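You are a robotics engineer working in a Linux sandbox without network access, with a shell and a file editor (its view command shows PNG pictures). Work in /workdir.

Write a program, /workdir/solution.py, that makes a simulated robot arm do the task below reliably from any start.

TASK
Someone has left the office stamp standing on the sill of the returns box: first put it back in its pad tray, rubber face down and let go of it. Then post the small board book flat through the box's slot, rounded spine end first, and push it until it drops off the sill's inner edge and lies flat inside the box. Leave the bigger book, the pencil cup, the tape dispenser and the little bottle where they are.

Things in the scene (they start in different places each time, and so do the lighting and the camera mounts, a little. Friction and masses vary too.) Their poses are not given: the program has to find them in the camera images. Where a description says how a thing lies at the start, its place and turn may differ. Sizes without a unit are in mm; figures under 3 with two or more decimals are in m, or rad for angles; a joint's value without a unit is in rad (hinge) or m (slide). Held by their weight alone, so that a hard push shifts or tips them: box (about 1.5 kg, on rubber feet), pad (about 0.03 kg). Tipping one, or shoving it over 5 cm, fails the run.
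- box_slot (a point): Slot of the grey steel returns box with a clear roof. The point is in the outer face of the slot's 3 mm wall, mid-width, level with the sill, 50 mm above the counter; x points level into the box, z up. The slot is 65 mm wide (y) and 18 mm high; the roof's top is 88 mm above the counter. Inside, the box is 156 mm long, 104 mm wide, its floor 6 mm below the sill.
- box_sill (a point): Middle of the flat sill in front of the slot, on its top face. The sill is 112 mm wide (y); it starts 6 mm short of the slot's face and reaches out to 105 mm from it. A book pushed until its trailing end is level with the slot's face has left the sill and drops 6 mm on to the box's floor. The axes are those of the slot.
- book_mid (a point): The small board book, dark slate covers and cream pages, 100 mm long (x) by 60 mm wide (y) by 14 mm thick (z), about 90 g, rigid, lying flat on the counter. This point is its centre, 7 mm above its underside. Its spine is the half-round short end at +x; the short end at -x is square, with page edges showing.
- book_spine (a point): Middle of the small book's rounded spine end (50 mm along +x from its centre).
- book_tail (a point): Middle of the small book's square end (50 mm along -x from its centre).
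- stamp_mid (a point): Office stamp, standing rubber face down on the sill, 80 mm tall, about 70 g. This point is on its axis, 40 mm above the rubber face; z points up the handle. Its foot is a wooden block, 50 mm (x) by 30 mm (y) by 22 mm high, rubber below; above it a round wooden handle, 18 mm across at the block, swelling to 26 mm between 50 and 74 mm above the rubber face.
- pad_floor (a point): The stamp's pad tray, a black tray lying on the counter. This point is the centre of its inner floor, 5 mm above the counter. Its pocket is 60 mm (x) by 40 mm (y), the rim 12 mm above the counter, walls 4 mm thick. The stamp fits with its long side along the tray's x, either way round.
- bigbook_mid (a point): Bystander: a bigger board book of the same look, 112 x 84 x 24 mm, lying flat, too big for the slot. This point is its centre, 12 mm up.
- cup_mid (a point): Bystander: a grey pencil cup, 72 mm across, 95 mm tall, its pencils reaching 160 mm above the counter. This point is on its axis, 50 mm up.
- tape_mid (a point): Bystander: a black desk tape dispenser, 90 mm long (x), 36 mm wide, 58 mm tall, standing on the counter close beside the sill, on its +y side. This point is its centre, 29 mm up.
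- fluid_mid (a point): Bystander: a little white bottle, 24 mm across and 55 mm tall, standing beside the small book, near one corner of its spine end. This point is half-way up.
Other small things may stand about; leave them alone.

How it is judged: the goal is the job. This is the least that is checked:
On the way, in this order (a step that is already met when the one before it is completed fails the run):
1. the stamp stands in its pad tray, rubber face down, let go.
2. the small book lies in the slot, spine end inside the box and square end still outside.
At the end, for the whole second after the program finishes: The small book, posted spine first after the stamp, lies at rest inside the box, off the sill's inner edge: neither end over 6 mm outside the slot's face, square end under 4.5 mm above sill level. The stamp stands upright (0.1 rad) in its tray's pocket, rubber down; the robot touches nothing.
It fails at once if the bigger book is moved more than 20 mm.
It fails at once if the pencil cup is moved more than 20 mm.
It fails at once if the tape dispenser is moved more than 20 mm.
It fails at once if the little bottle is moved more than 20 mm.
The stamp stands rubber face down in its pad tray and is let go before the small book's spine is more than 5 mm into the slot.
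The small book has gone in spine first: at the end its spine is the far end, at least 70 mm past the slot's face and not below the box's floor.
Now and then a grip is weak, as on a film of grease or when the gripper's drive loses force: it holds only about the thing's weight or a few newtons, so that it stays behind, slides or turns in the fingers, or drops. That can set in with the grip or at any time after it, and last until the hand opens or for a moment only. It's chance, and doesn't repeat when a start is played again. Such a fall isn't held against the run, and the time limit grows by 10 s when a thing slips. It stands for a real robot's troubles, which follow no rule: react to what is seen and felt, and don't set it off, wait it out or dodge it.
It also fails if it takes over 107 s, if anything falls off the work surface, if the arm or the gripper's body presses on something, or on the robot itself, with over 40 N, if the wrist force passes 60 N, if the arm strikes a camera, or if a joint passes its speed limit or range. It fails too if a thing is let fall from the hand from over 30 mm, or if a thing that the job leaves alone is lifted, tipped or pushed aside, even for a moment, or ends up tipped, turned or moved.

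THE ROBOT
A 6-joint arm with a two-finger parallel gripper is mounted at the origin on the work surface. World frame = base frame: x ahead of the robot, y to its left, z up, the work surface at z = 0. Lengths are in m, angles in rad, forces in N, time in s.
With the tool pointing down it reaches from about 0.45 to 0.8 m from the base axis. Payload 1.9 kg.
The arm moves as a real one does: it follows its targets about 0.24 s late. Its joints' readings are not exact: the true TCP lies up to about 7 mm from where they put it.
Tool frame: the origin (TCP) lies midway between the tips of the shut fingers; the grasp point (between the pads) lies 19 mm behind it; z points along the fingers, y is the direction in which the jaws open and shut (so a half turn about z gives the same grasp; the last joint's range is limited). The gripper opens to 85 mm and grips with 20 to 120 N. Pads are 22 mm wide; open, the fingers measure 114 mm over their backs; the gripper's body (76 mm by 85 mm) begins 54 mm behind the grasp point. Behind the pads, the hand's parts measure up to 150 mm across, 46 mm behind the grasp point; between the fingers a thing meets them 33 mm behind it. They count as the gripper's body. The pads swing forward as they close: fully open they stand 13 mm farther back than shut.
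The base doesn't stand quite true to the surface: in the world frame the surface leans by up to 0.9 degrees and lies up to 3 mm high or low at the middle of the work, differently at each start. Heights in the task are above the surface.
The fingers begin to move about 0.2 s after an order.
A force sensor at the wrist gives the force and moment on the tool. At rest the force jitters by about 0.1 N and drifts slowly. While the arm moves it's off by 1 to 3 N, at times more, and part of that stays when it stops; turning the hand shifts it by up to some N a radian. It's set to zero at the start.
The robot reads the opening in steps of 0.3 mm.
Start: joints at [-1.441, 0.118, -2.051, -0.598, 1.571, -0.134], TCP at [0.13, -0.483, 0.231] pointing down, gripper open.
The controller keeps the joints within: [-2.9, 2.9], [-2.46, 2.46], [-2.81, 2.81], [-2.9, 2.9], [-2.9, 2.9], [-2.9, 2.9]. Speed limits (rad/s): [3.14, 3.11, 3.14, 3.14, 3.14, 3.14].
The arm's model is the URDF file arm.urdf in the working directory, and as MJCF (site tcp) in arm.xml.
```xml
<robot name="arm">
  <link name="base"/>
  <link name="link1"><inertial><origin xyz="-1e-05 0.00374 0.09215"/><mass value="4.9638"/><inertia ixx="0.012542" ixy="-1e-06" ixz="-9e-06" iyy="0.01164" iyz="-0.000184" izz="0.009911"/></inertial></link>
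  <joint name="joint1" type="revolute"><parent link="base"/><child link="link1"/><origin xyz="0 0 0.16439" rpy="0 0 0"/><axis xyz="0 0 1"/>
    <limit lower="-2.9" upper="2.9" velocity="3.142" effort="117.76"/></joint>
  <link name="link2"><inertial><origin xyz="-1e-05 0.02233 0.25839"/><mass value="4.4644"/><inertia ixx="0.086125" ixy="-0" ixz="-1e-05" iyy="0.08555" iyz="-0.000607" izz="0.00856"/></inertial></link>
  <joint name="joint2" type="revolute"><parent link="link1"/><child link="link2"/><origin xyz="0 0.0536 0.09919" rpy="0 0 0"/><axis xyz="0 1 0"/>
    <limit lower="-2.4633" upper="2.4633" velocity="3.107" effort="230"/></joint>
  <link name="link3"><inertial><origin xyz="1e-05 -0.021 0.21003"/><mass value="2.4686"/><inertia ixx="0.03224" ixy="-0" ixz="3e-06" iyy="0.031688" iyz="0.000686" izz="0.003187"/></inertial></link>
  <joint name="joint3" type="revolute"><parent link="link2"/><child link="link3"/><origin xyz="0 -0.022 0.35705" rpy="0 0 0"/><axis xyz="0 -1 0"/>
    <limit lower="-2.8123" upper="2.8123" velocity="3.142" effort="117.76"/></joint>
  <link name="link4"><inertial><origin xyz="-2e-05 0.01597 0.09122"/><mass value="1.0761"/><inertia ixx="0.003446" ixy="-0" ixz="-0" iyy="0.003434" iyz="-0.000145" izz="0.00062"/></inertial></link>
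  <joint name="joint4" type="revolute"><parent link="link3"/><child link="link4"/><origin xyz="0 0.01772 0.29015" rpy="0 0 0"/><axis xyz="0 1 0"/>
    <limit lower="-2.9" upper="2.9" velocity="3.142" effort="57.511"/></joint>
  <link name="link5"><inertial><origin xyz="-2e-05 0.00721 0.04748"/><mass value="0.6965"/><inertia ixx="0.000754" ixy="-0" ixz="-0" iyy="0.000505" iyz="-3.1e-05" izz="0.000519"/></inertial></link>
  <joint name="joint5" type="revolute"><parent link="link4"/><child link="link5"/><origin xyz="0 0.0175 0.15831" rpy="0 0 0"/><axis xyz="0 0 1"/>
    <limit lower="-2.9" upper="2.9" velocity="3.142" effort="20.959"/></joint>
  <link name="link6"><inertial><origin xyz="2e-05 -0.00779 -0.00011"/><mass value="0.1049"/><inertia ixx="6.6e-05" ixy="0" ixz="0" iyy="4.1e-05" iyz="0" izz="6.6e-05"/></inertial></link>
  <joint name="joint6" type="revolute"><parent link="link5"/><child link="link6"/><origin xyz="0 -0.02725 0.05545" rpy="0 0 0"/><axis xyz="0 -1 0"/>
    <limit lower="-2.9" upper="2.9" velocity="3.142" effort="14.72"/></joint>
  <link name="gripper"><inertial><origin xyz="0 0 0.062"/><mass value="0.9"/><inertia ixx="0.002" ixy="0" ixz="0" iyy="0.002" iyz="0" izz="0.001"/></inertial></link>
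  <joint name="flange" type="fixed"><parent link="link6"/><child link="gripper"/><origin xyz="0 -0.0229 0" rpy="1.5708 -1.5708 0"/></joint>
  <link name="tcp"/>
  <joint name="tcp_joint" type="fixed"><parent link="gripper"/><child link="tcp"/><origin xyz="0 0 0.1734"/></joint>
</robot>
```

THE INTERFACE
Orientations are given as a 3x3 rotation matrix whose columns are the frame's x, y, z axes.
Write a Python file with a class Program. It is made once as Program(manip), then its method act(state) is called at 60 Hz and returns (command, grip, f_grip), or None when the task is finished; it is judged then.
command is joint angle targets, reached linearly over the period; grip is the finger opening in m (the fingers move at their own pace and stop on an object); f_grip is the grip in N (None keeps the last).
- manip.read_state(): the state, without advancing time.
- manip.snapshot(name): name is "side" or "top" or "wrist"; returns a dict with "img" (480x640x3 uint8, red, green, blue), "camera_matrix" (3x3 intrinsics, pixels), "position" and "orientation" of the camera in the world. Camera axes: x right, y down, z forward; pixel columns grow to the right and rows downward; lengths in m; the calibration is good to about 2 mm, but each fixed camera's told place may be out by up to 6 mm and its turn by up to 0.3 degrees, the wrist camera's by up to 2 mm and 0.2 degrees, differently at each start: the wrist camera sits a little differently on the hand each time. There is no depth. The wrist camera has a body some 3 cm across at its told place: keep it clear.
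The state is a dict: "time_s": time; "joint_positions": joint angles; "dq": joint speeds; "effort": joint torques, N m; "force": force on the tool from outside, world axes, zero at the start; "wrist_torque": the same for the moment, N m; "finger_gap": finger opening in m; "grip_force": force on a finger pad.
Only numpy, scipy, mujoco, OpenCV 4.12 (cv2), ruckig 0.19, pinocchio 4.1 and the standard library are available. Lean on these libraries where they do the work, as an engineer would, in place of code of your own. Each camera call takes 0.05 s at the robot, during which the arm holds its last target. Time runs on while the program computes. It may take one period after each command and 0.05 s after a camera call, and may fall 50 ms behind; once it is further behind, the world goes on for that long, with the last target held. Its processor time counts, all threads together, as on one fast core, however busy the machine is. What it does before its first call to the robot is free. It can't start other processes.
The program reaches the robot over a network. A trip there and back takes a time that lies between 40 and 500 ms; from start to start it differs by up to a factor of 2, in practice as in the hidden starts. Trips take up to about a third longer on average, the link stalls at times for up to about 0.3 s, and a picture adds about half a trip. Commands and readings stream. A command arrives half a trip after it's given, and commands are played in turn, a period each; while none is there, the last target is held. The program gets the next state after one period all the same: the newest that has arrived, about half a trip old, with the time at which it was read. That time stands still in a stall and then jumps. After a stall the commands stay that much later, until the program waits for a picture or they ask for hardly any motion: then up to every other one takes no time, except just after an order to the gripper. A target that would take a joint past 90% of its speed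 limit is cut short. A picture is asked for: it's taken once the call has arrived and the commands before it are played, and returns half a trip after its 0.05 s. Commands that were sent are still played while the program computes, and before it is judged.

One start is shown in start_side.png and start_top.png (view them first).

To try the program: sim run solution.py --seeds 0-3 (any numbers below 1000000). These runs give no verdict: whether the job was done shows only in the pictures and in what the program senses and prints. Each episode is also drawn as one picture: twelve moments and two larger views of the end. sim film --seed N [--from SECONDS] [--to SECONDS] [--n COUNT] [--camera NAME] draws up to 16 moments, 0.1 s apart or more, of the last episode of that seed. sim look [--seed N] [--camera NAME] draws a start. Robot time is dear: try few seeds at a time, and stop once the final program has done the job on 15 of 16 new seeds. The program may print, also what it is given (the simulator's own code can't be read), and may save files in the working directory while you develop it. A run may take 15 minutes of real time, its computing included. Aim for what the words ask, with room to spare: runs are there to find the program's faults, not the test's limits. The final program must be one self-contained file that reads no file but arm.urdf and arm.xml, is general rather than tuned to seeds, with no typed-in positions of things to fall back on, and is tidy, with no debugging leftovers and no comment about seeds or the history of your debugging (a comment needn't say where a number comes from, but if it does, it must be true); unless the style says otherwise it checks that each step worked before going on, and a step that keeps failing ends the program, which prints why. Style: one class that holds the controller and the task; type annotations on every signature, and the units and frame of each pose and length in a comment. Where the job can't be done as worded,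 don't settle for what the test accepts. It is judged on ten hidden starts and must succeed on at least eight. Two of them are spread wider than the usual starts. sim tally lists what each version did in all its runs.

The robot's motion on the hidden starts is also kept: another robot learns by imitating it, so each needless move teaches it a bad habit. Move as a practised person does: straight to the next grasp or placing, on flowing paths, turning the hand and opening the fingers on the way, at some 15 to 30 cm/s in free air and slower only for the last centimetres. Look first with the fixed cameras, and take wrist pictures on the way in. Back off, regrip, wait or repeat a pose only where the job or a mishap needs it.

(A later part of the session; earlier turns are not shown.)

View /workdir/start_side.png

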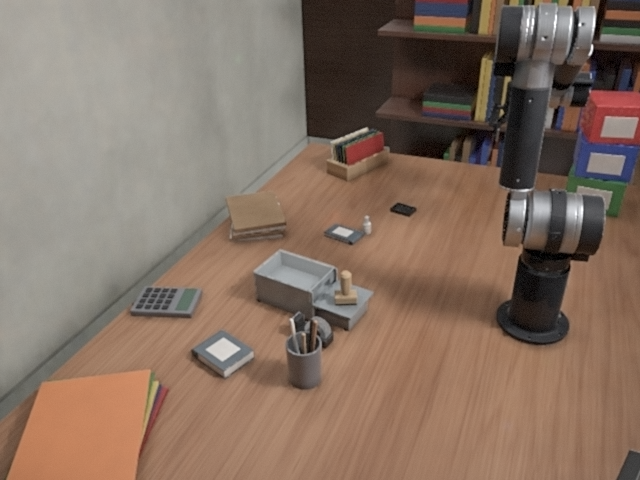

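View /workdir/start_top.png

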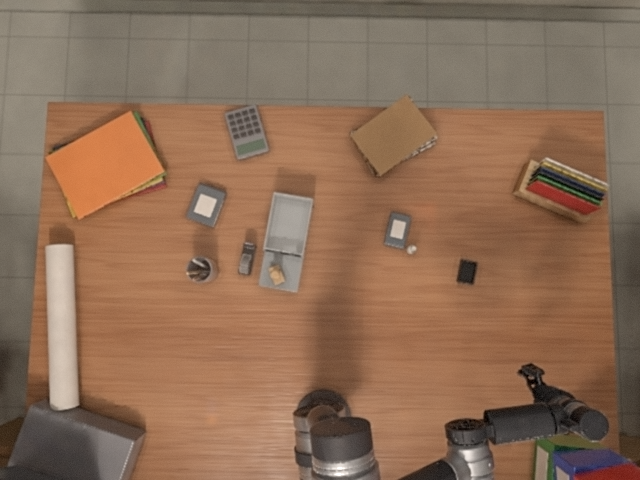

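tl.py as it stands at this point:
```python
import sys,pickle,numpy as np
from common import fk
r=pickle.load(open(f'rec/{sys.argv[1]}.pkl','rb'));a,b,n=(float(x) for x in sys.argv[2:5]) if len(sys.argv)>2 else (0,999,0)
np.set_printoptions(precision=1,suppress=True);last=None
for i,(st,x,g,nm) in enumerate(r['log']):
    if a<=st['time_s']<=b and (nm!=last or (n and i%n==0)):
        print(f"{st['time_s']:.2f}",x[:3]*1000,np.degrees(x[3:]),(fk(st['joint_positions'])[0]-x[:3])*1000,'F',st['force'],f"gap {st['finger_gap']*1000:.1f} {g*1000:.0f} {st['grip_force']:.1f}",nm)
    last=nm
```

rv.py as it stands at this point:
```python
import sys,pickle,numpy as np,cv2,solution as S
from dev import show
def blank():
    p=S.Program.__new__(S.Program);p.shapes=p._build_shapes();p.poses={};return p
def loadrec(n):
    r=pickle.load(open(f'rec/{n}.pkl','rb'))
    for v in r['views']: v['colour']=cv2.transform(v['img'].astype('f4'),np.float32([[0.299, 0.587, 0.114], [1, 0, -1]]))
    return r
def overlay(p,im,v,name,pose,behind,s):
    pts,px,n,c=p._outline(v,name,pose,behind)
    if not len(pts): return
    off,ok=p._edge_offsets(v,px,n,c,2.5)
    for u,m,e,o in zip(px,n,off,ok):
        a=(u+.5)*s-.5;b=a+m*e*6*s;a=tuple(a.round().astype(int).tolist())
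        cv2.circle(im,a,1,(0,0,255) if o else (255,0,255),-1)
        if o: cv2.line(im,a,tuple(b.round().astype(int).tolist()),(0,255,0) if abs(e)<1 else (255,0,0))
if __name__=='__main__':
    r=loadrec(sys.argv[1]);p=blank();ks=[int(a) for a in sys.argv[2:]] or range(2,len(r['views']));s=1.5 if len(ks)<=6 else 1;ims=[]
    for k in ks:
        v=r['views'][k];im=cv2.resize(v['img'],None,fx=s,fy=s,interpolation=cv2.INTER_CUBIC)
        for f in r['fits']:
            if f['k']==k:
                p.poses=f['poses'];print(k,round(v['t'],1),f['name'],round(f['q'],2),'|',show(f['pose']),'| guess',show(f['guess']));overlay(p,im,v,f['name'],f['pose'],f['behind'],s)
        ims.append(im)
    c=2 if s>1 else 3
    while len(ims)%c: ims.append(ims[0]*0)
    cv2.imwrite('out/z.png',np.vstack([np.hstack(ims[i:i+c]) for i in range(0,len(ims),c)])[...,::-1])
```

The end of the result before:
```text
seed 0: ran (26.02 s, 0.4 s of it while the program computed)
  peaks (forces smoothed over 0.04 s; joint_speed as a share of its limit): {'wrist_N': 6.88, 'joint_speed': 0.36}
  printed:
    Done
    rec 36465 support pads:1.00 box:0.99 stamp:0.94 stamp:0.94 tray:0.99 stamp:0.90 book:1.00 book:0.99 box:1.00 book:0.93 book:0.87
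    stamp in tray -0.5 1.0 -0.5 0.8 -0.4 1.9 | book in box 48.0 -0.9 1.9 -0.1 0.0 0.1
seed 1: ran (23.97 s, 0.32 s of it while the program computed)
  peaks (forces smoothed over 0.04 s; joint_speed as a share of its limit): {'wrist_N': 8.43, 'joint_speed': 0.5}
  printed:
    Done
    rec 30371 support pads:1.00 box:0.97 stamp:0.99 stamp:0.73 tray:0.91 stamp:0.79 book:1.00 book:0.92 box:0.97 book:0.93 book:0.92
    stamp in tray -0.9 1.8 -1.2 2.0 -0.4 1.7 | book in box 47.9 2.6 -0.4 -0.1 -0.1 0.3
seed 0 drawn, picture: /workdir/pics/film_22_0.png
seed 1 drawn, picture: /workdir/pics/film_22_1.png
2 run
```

```bash
cd /workdir; python tl.py 30371 14 99 10; python rv.py 30371 3 4 5 6 7 8
```

View /workdir/out/z.png

View /workdir/pics/film_22_1.png

```text
14.07 [ 457.3 -280.5    3.6] [103.   -9.8   0.1] [-0.8 -2.  17.9] F [-0.9  1.7 -0.2] gap 78.0 78 0.0 _pick_book/_glide/_follow
14.20 [ 457.3 -280.5    2.4] [103.   -9.8   0.1] [-0.5 -2.3 11.4] F [-0.9  1.7  0.9] gap 78.0 0 0.0 _pick_book/_grasp
14.23 [ 457.3 -280.5    2.4] [103.   -9.8   0.1] [-0.4 -2.4 10.1] F [-1.6  1.4  1.1] gap 78.0 0 0.0 _pick_book/_grasp
14.41 [ 457.3 -280.5    2.4] [103.   -9.8   0.1] [ 0.4 -1.6  4.4] F [-1.5  2.1  0.3] gap 78.0 0 0.0 _pick_book/_grasp
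14.57 [ 457.3 -280.5    2.4] [103.   -9.8   0.1] [ 0.5 -0.8  1.4] F [-1.4  2.2 -0. ] gap 76.7 0 0.0 _pick_book/_grasp
14.70 [ 457.3 -280.5    2.4] [103.   -9.8   0.1] [ 0.4 -0.4  0.7] F [-2.4  4.6 21.3] gap 59.4 0 17.8 _insert_book/_travel/_follow
14.73 [ 457.3 -280.5    2.5] [103.   -9.8   0.1] [ 0.6 -0.6  0.8] F [-3.   3.1  4.8] gap 59.1 0 31.7 _insert_book/_travel/_follow
14.91 [ 457.3 -280.5   10.5] [103.   -9.8   0.1] [ 0.6 -0.6 -7.2] F [-2.6  2.1  8. ] gap 59.1 0 32.0 _insert_book/_travel/_follow
15.07 [ 457.3 -280.5   37.3] [103.   -9.8   0.1] [  0.6  -0.6 -34. ] F [-2.5  2.3  8.6] gap 59.1 0 32.1 _insert_book/_travel/_follow
15.24 [ 467.4 -261.5   60.1] [95.8 -9.8  0.1] [-10.9 -18.4 -54.6] F [-1.4  1.8 -2.3] gap 58.8 0 32.4 _insert_book/_travel/_follow
15.41 [ 482.7 -232.6   67.3] [84.9 -9.8  0.1] [-26.6 -46.6 -41.2] F [-0.8  1.2 -0.4] gap 58.8 0 32.4 _insert_book/_travel/_follow
15.57 [ 498.2 -203.6   72.8] [73.9 -9.9  0.1] [-34.  -67.2 -21.9] F [-2.   1.4 -0.3] gap 58.8 0 32.4 _insert_book/_travel/_follow
15.73 [ 513.7 -174.5   77.7] [62.8 -9.9  0.2] [-38.2 -70.6 -16.3] F [-1.5  3.1 -2.4] gap 58.8 0 32.4 _insert_book/_travel/_follow
15.91 [ 529.2 -145.4   82. ] [51.8 -9.9  0.2] [-38.1 -70.3 -13.5] F [-0.6  1.4 -1.2] gap 58.8 0 32.4 _insert_book/_travel/_follow
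16.07 [ 544.7 -116.3   85.8] [40.8 -9.9  0.2] [-38.1 -70.8 -11.5] F [-2.3  0.3 -2.9] gap 58.8 0 32.4 _insert_book/_travel/_follow
16.24 [560.1 -87.3  88.4] [ 29.8 -10.    0.2] [-37.1 -71.1  -7.1] F [-0.4  4.3 -1.5] gap 58.8 0 32.4 _insert_book/_travel/_follow
16.40 [572.2 -64.6  87.7] [ 21.2 -10.    0.2] [-34.1 -65.3  -2.4] F [-0.4  2.9 -0.4] gap 58.8 0 32.4 _insert_book/_travel/_follow
16.57 [576.4 -56.7  78.9] [ 18.2 -10.    0.2] [-25.1 -43.6   7.8] F [-1.3  2.2 -1.7] gap 58.8 0 32.4 _insert_book/_travel/_follow
16.73 [576.4 -56.7  76.9] [ 18.2 -10.    0.2] [-12.9 -19.4  10.1] F [ 0.3  3.6 -1. ] gap 58.8 0 32.4 _insert_book/_glide/_follow
17.02 [576.4 -56.7  76.9] [ 18.2 -10.    0.2] [-3.5 -0.8  1.2] F [ 0.3  2.  -0.9] gap 58.8 0 32.4 _insert_book/_glide/_follow
17.19 [576.2 -56.9  71.5] [ 18.2 -10.1   0.3] [-0.9 -0.2  5.8] F [ 0.1  2.2 -1.2] gap 58.8 0 32.4 _insert_book/_glide/_follow
17.35 [577.  -56.8  61.6] [ 18.3 -10.3   0.3] [-1.  -0.2 15.5] F [ 0.   1.6 -1.1] gap 58.8 0 32.4 _insert_book/_glide/_follow
17.52 [583.  -55.   54.6] [ 18.3 -10.5   0.3] [-6.4 -2.1 19.2] F [ 0.5  1.9 -0.7] gap 58.8 0 32.4 _insert_book/_glide/_follow
17.68 [592.5 -51.9  53.7] [ 18.3 -10.5   0.3] [-15.9  -5.2  11.2] F [-0.7  1.8 -0.4] gap 58.8 0 32.4 _insert_book/_glide/_follow
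17.85 [602.  -48.7  53.6] [ 18.3 -10.5   0.3] [-21.8  -7.4   3.2] F [ 0.5  1.8 -0.8] gap 58.8 0 32.4 _insert_book/_glide/_follow
18.02 [610.6 -45.8  53.6] [ 18.3 -10.5   0.3] [-20.8  -7.8   2.2] F [ 0.1  1.9 -0.5] gap 58.8 0 32.4 _insert_book/_glide/_follow
18.18 [614.8 -44.4  53.6] [ 18.3 -10.5   0.3] [-16.2  -5.6   1. ] F [ 0.3  1.9 -0.4] gap 58.8 0 32.4 _insert_book/_glide/_follow
18.27 [615.  -44.4  53.6] [ 18.3 -10.5   0.3] [-11.9  -4.    0.7] F [ 0.6  1.9 -0.5] gap 58.8 0 32.4 _insert_book/_release/_wait
18.36 [615.  -44.4  53.6] [ 18.3 -10.5   0.3] [-7.4 -2.3  0.5] F [ 0.3  1.6 -0.7] gap 58.8 0 32.4 _insert_book/_release/_wait
18.52 [615.  -44.4  53.6] [ 18.3 -10.5   0.3] [-2.3 -0.3  0.3] F [ 0.   1.9 -0.4] gap 58.8 72 32.4 _insert_book/_release/_wait
18.68 [615.  -44.4  53.6] [ 18.3 -10.5   0.3] [-0.6  0.   0.1] F [ 0.2  1.4 -0.9] gap 58.8 72 32.4 _push_book/_glide/_follow
18.68 [615.  -44.4  53.7] [ 18.3 -10.5   0.3] [-0.5  0.   0.1] F [ 0.3  1.5 -0.7] gap 58.8 72 32.4 _push_book/_glide/_follow
18.86 [608.8 -46.4  53.8] [ 18.3 -10.4   0.3] [6.2 2.  0.1] F [0.1 1.6 0.3] gap 72.0 72 0.0 _push_book/_glide/_follow
19.01 [588.  -53.3  54.5] [ 18.3 -10.3   0.3] [27.   8.9 -0.6] F [0.1 1.5 0.3] gap 72.0 72 0.0 _push_book/_glide/_follow
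19.18 [564.6 -61.1  55.2] [ 18.3 -10.2   0.3] [46.8 17.3 -3.3] F [-0.2  1.6 -0.3] gap 72.0 72 0.0 _push_book/_glide/_follow
19.36 [550.9 -65.6  55.6] [ 18.3 -10.1   0.3] [43.6 17.  -3.8] F [ 0.4  1.5 -0.3] gap 72.0 72 0.0 _push_book/_glide/_follow
19.48 [549.7 -66.   55.6] [ 18.3 -10.1   0.3] [28.9 11.5 -3.2] F [-0.7  1.  -0. ] gap 72.0 36 0.0 _push_book/_wait
19.52 [549.7 -66.   55.6] [ 18.3 -10.1   0.3] [24.5  9.9 -3.1] F [-0.2  2.2  0.2] gap 72.0 36 0.0 _push_book/_wait
19.69 [549.7 -66.   55.6] [ 18.3 -10.1   0.3] [ 7.1  4.1 -2.4] F [-0.9  1.2  0.6] gap 72.0 36 0.0 _push_book/_wait
19.73 [549.7 -66.   55.6] [ 18.3 -10.1   0.3] [ 4.9  3.3 -2.1] F [-0.4  1.3  0.1] gap 72.0 36 0.0 _push_book/_glide/_follow
20.13 [551.6 -65.4  55.6] [ 18.3 -10.1   0.3] [-1.6 -0.4 -0.2] F [-0.1  1.7  0.3] gap 36.2 36 0.0 _push_book/_glide/_follow
20.30 [562.9 -61.6  55.6] [ 18.3 -10.1   0.3] [-13.1  -4.3  -0.1] F [ 0.   1.7 -0.1] gap 35.9 36 0.0 _push_book/_glide/_follow
20.48 [575.6 -57.4  55.7] [ 18.3 -10.1   0.3] [-25.3  -8.7   0.2] F [-0.2  1.7 -0.5] gap 35.9 36 0.0 _push_book/_glide/_follow
20.64 [588.2 -53.2  55.7] [ 18.3 -10.1   0.3] [-28.7 -12.1   2.4] F [-1.1  1.8  0.2] gap 35.9 36 0.1 _push_book/_glide/_follow
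20.80 [600.9 -49.   55.7] [ 18.3 -10.1   0.3] [-30.  -11.1   1.2] F [-0.5  1.   0.3] gap 35.9 36 0.2 _push_book/_glide/_follow
20.97 [613.5 -44.8  55.8] [ 18.3 -10.1   0.3] [-30.5 -10.4   0.3] F [-0.5  1.3  0.3] gap 35.9 36 0.2 _push_book/_glide/_follow
21.13 [622.6 -41.8  55.8] [ 18.3 -10.1   0.3] [-27.  -9.   0.] F [-0.5  2.3 -0.4] gap 35.9 36 0.1 _push_book/_glide/_follow
21.30 [627.4 -40.3  55.8] [ 18.3 -10.1   0.3] [-19.3  -6.4  -0.1] F [0.3 1.6 0.1] gap 35.9 36 0.1 _push_book/_glide/_follow
21.48 [630.9 -39.1  55.8] [ 18.3 -10.1   0.3] [-11.9  -4.   -0. ] F [ 0.2  1.8 -0.2] gap 35.9 36 0.1 _push_book/_glide/_follow
21.53 [630.9 -39.1  55.8] [ 18.3 -10.1   0.3] [-9.6 -3.1 -0.1] F [-0.7  1.9  0.4] gap 35.9 36 0.1 _push_book/_wait
21.64 [630.9 -39.1  55.8] [ 18.3 -10.1   0.3] [-5.9 -1.9 -0.1] F [0.2 1.7 0.2] gap 35.9 36 0.1 _push_book/_glide/_follow
21.80 [626.3 -40.6  57.1] [ 18.3 -10.1   0.3] [ 2.8  0.9 -1.3] F [0.2 1.9 0.6] gap 35.9 36 0.1 _push_book/_glide/_follow
21.97 [618.5 -43.3  74.6] [ 18.3 -10.1   0.3] [ 11.9   4.  -18.8] F [-0.2  1.6  0.2] gap 35.9 36 0.1 _push_book/_glide/_follow
22.13 [617.2 -43.9  92.6] [ 18.3 -10.1   0.3] [ 11.5   4.9 -37.3] F [ 0.9  1.9 -0.8] gap 35.9 36 0.0 _push_book/_glide/_follow
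22.30 [617.1 -43.9  95.8] [ 18.3 -10.1   0.3] [  4.5   4.2 -29.1] F [0.7 1.7 0.1] gap 35.9 36 0.0 _push_book/_glide/_follow
22.32 [617.1 -43.9  95.8] [ 18.3 -10.1   0.3] [  3.8   3.7 -26.1] F [ 0.2  1.4 -0.3] gap 35.9 36 0.0 
3 8.3 stamp 0.73 | 582.0 248.7 62.3 0.2 -0.2 177.5 | guess 582.3 249.4 62.5 -0.1 -0.3 178.4
3 8.3 tray 0.91 | 589.0 275.7 7.2 0.1 0.1 -176.7 | guess 588.8 275.8 7.5 0.0 0.0 -176.0
4 10.0 stamp 0.79 | 590.0 274.0 6.0 2.1 -0.3 -175.0 | guess 589.0 275.7 7.9 0.1 0.1 -176.7
5 13.1 book 1.0 | 457.5 -281.4 10.0 0.1 0.2 103.0 | guess 458.0 -281.0 9.5 0.0 0.0 104.0
6 17.0 book 0.92 | 570.8 -62.1 90.1 0.4 0.7 21.1 | guess 570.1 -62.4 90.5 0.4 0.3 21.1
6 17.0 box 0.97 | 641.5 -35.6 52.4 0.3 -0.1 18.3 | guess 642.0 -34.9 52.5 0.2 0.0 18.3
7 20.0 book 0.93 | 614.3 -44.0 59.4 0.5 -0.3 18.2 | guess 614.9 -44.4 60.9 0.3 -0.1 18.3
8 22.6 book 0.92 | 686.1 -18.1 52.1 0.2 -0.2 18.6 | guess 689.0 -19.8 53.5 0.3 -0.1 18.3
```

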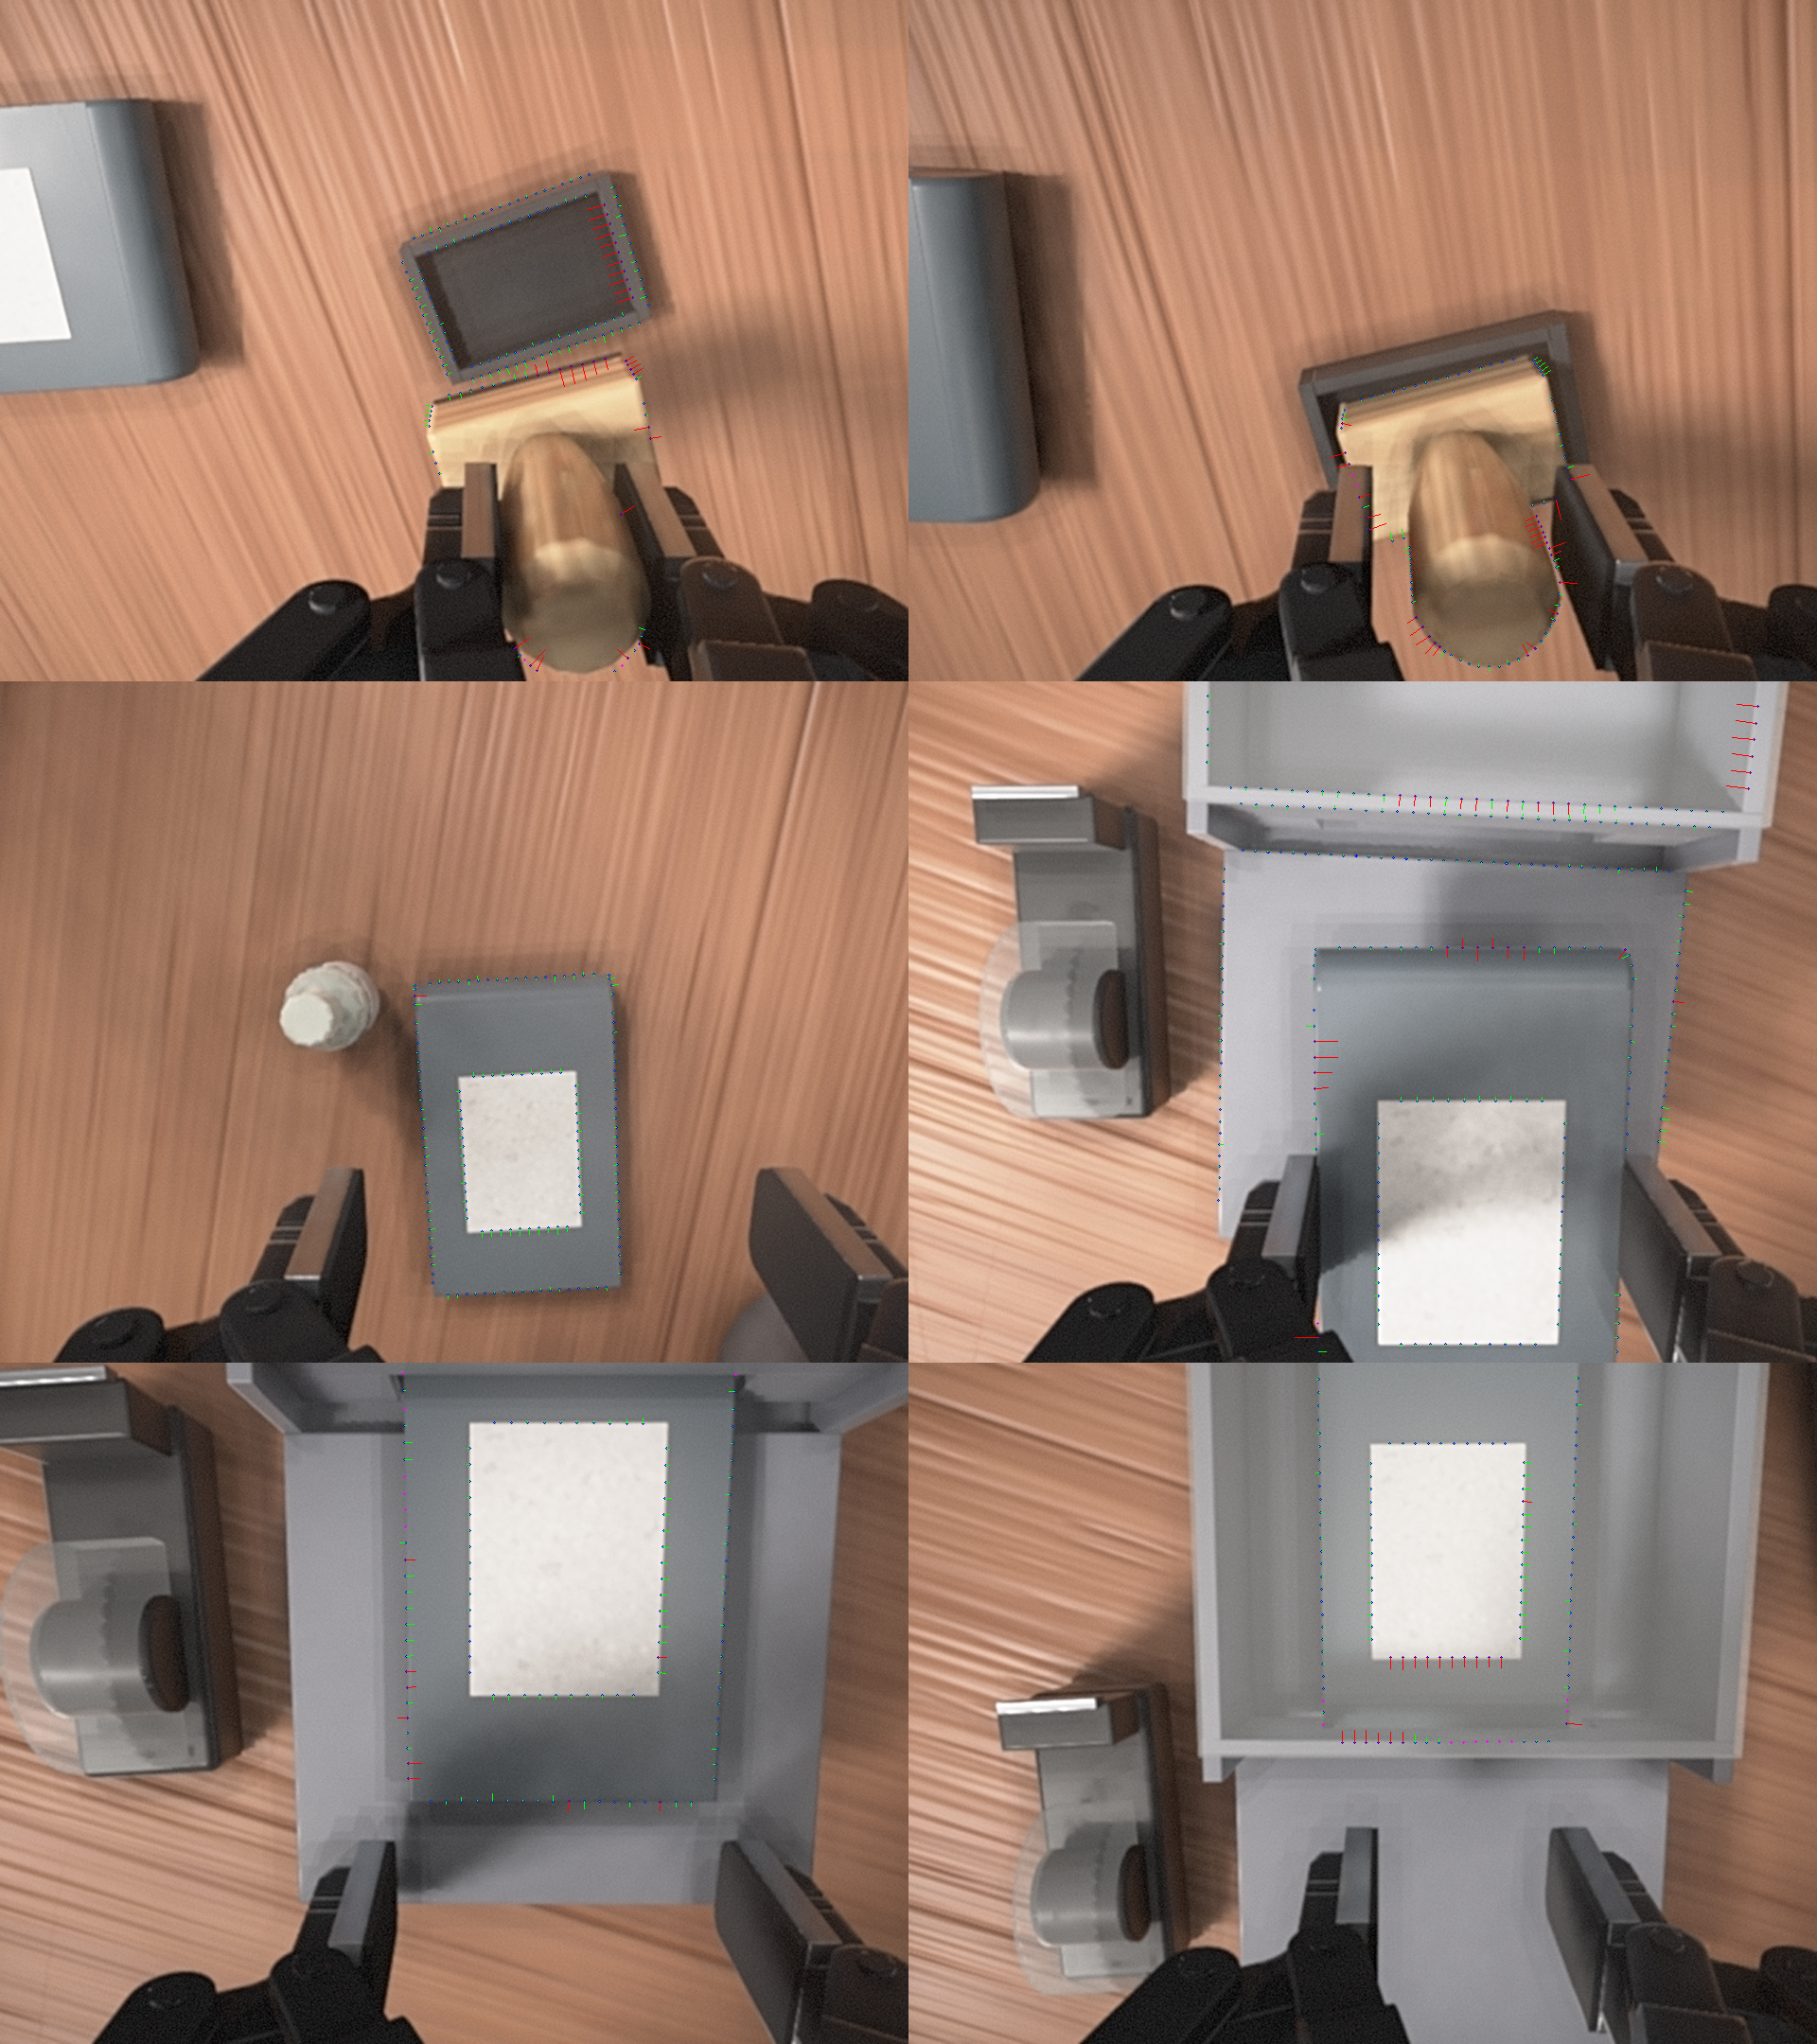

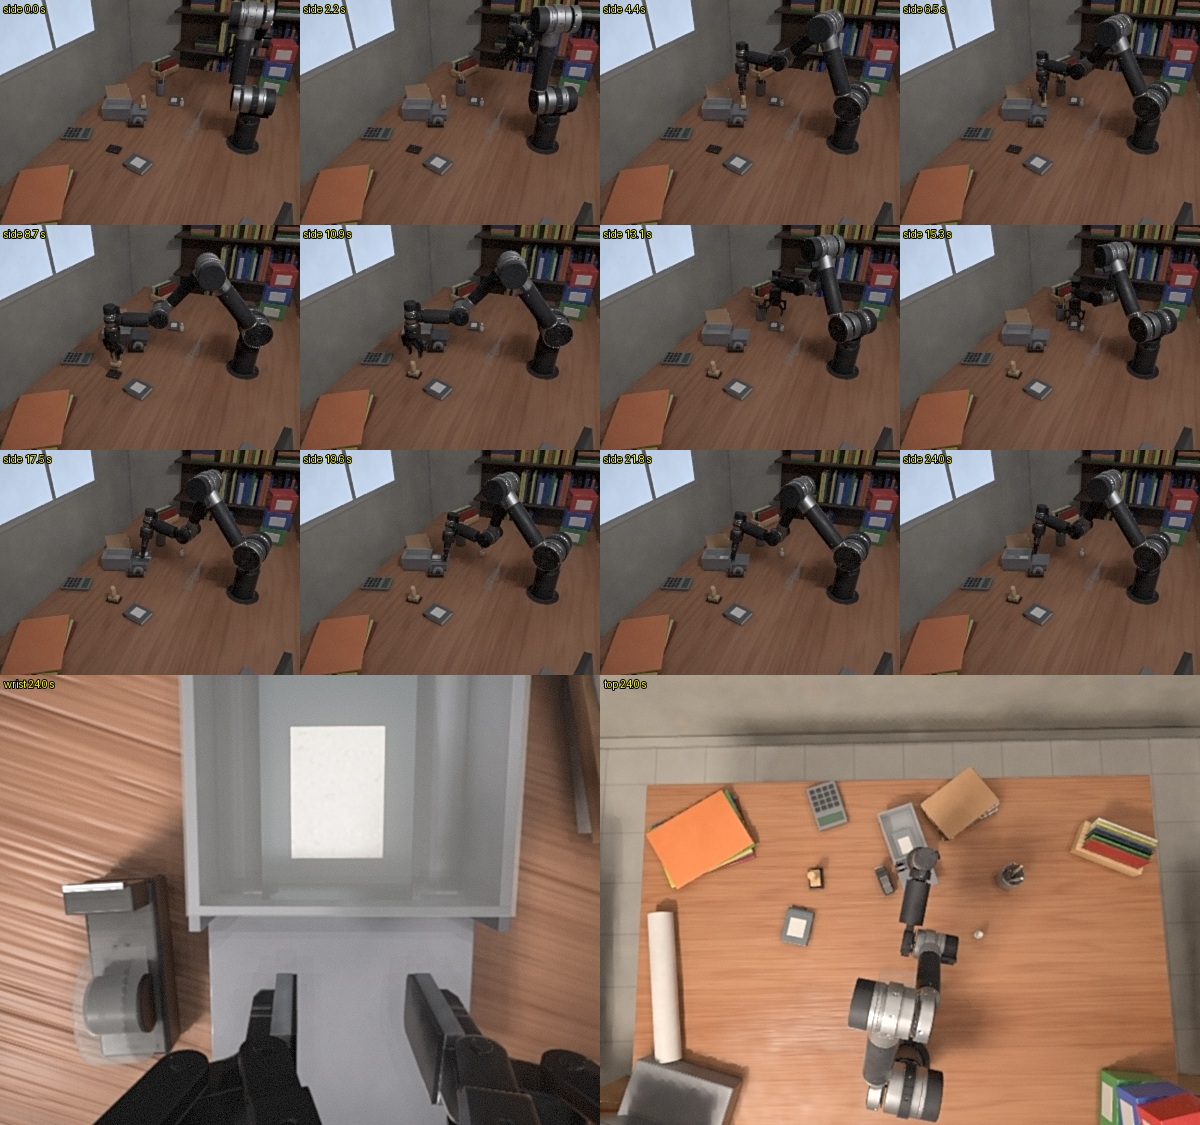

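```bash
cd /workdir; cp solution.py v2.py; python - <<'E'
from rv import *
o=[]
for n in('36465','30371'):
    r=loadrec(n)
    for k in(2,3,4):
        im=r['views'][k]['img'].astype('f4');W=im[...,0]-im[...,2];G=im[...,1]-im[...,2];m=W>35;h=np.median(G[m]/W[m]);print(h)
        o.append(np.clip(100+(G-h*W)*8,0,255).astype('u1'))
cv2.imwrite('out/z.png',np.vstack([np.hstack(o[:3]),np.hstack(o[3:])]))
E
sim tally
```

View /workdir/out/z.png

```text
0.3802817
0.3846154
0.3846154
0.34545454
0.35164836
0.3472222
version 1, grab.py: 1 runs, on seeds 0; peak wrist force 0 N, highest fall 0 mm, largest shift of a thing to be left alone 0 mm
version 2, grab.py: 15 runs, on seeds 1-15; peak wrist force 0 N, highest fall 0 mm, largest shift of a thing to be left alone 0 mm
version 3, explore.py: 1 runs, on seeds 0; peak wrist force 1 N, highest fall 0 mm, largest shift of a thing to be left alone 0 mm
version 4, dev.py: 5 runs, on seeds 0-1; peak wrist force 9 N, highest fall 0 mm, largest shift of a thing to be left alone 0 mm
The program as it stands hasn't run.
```

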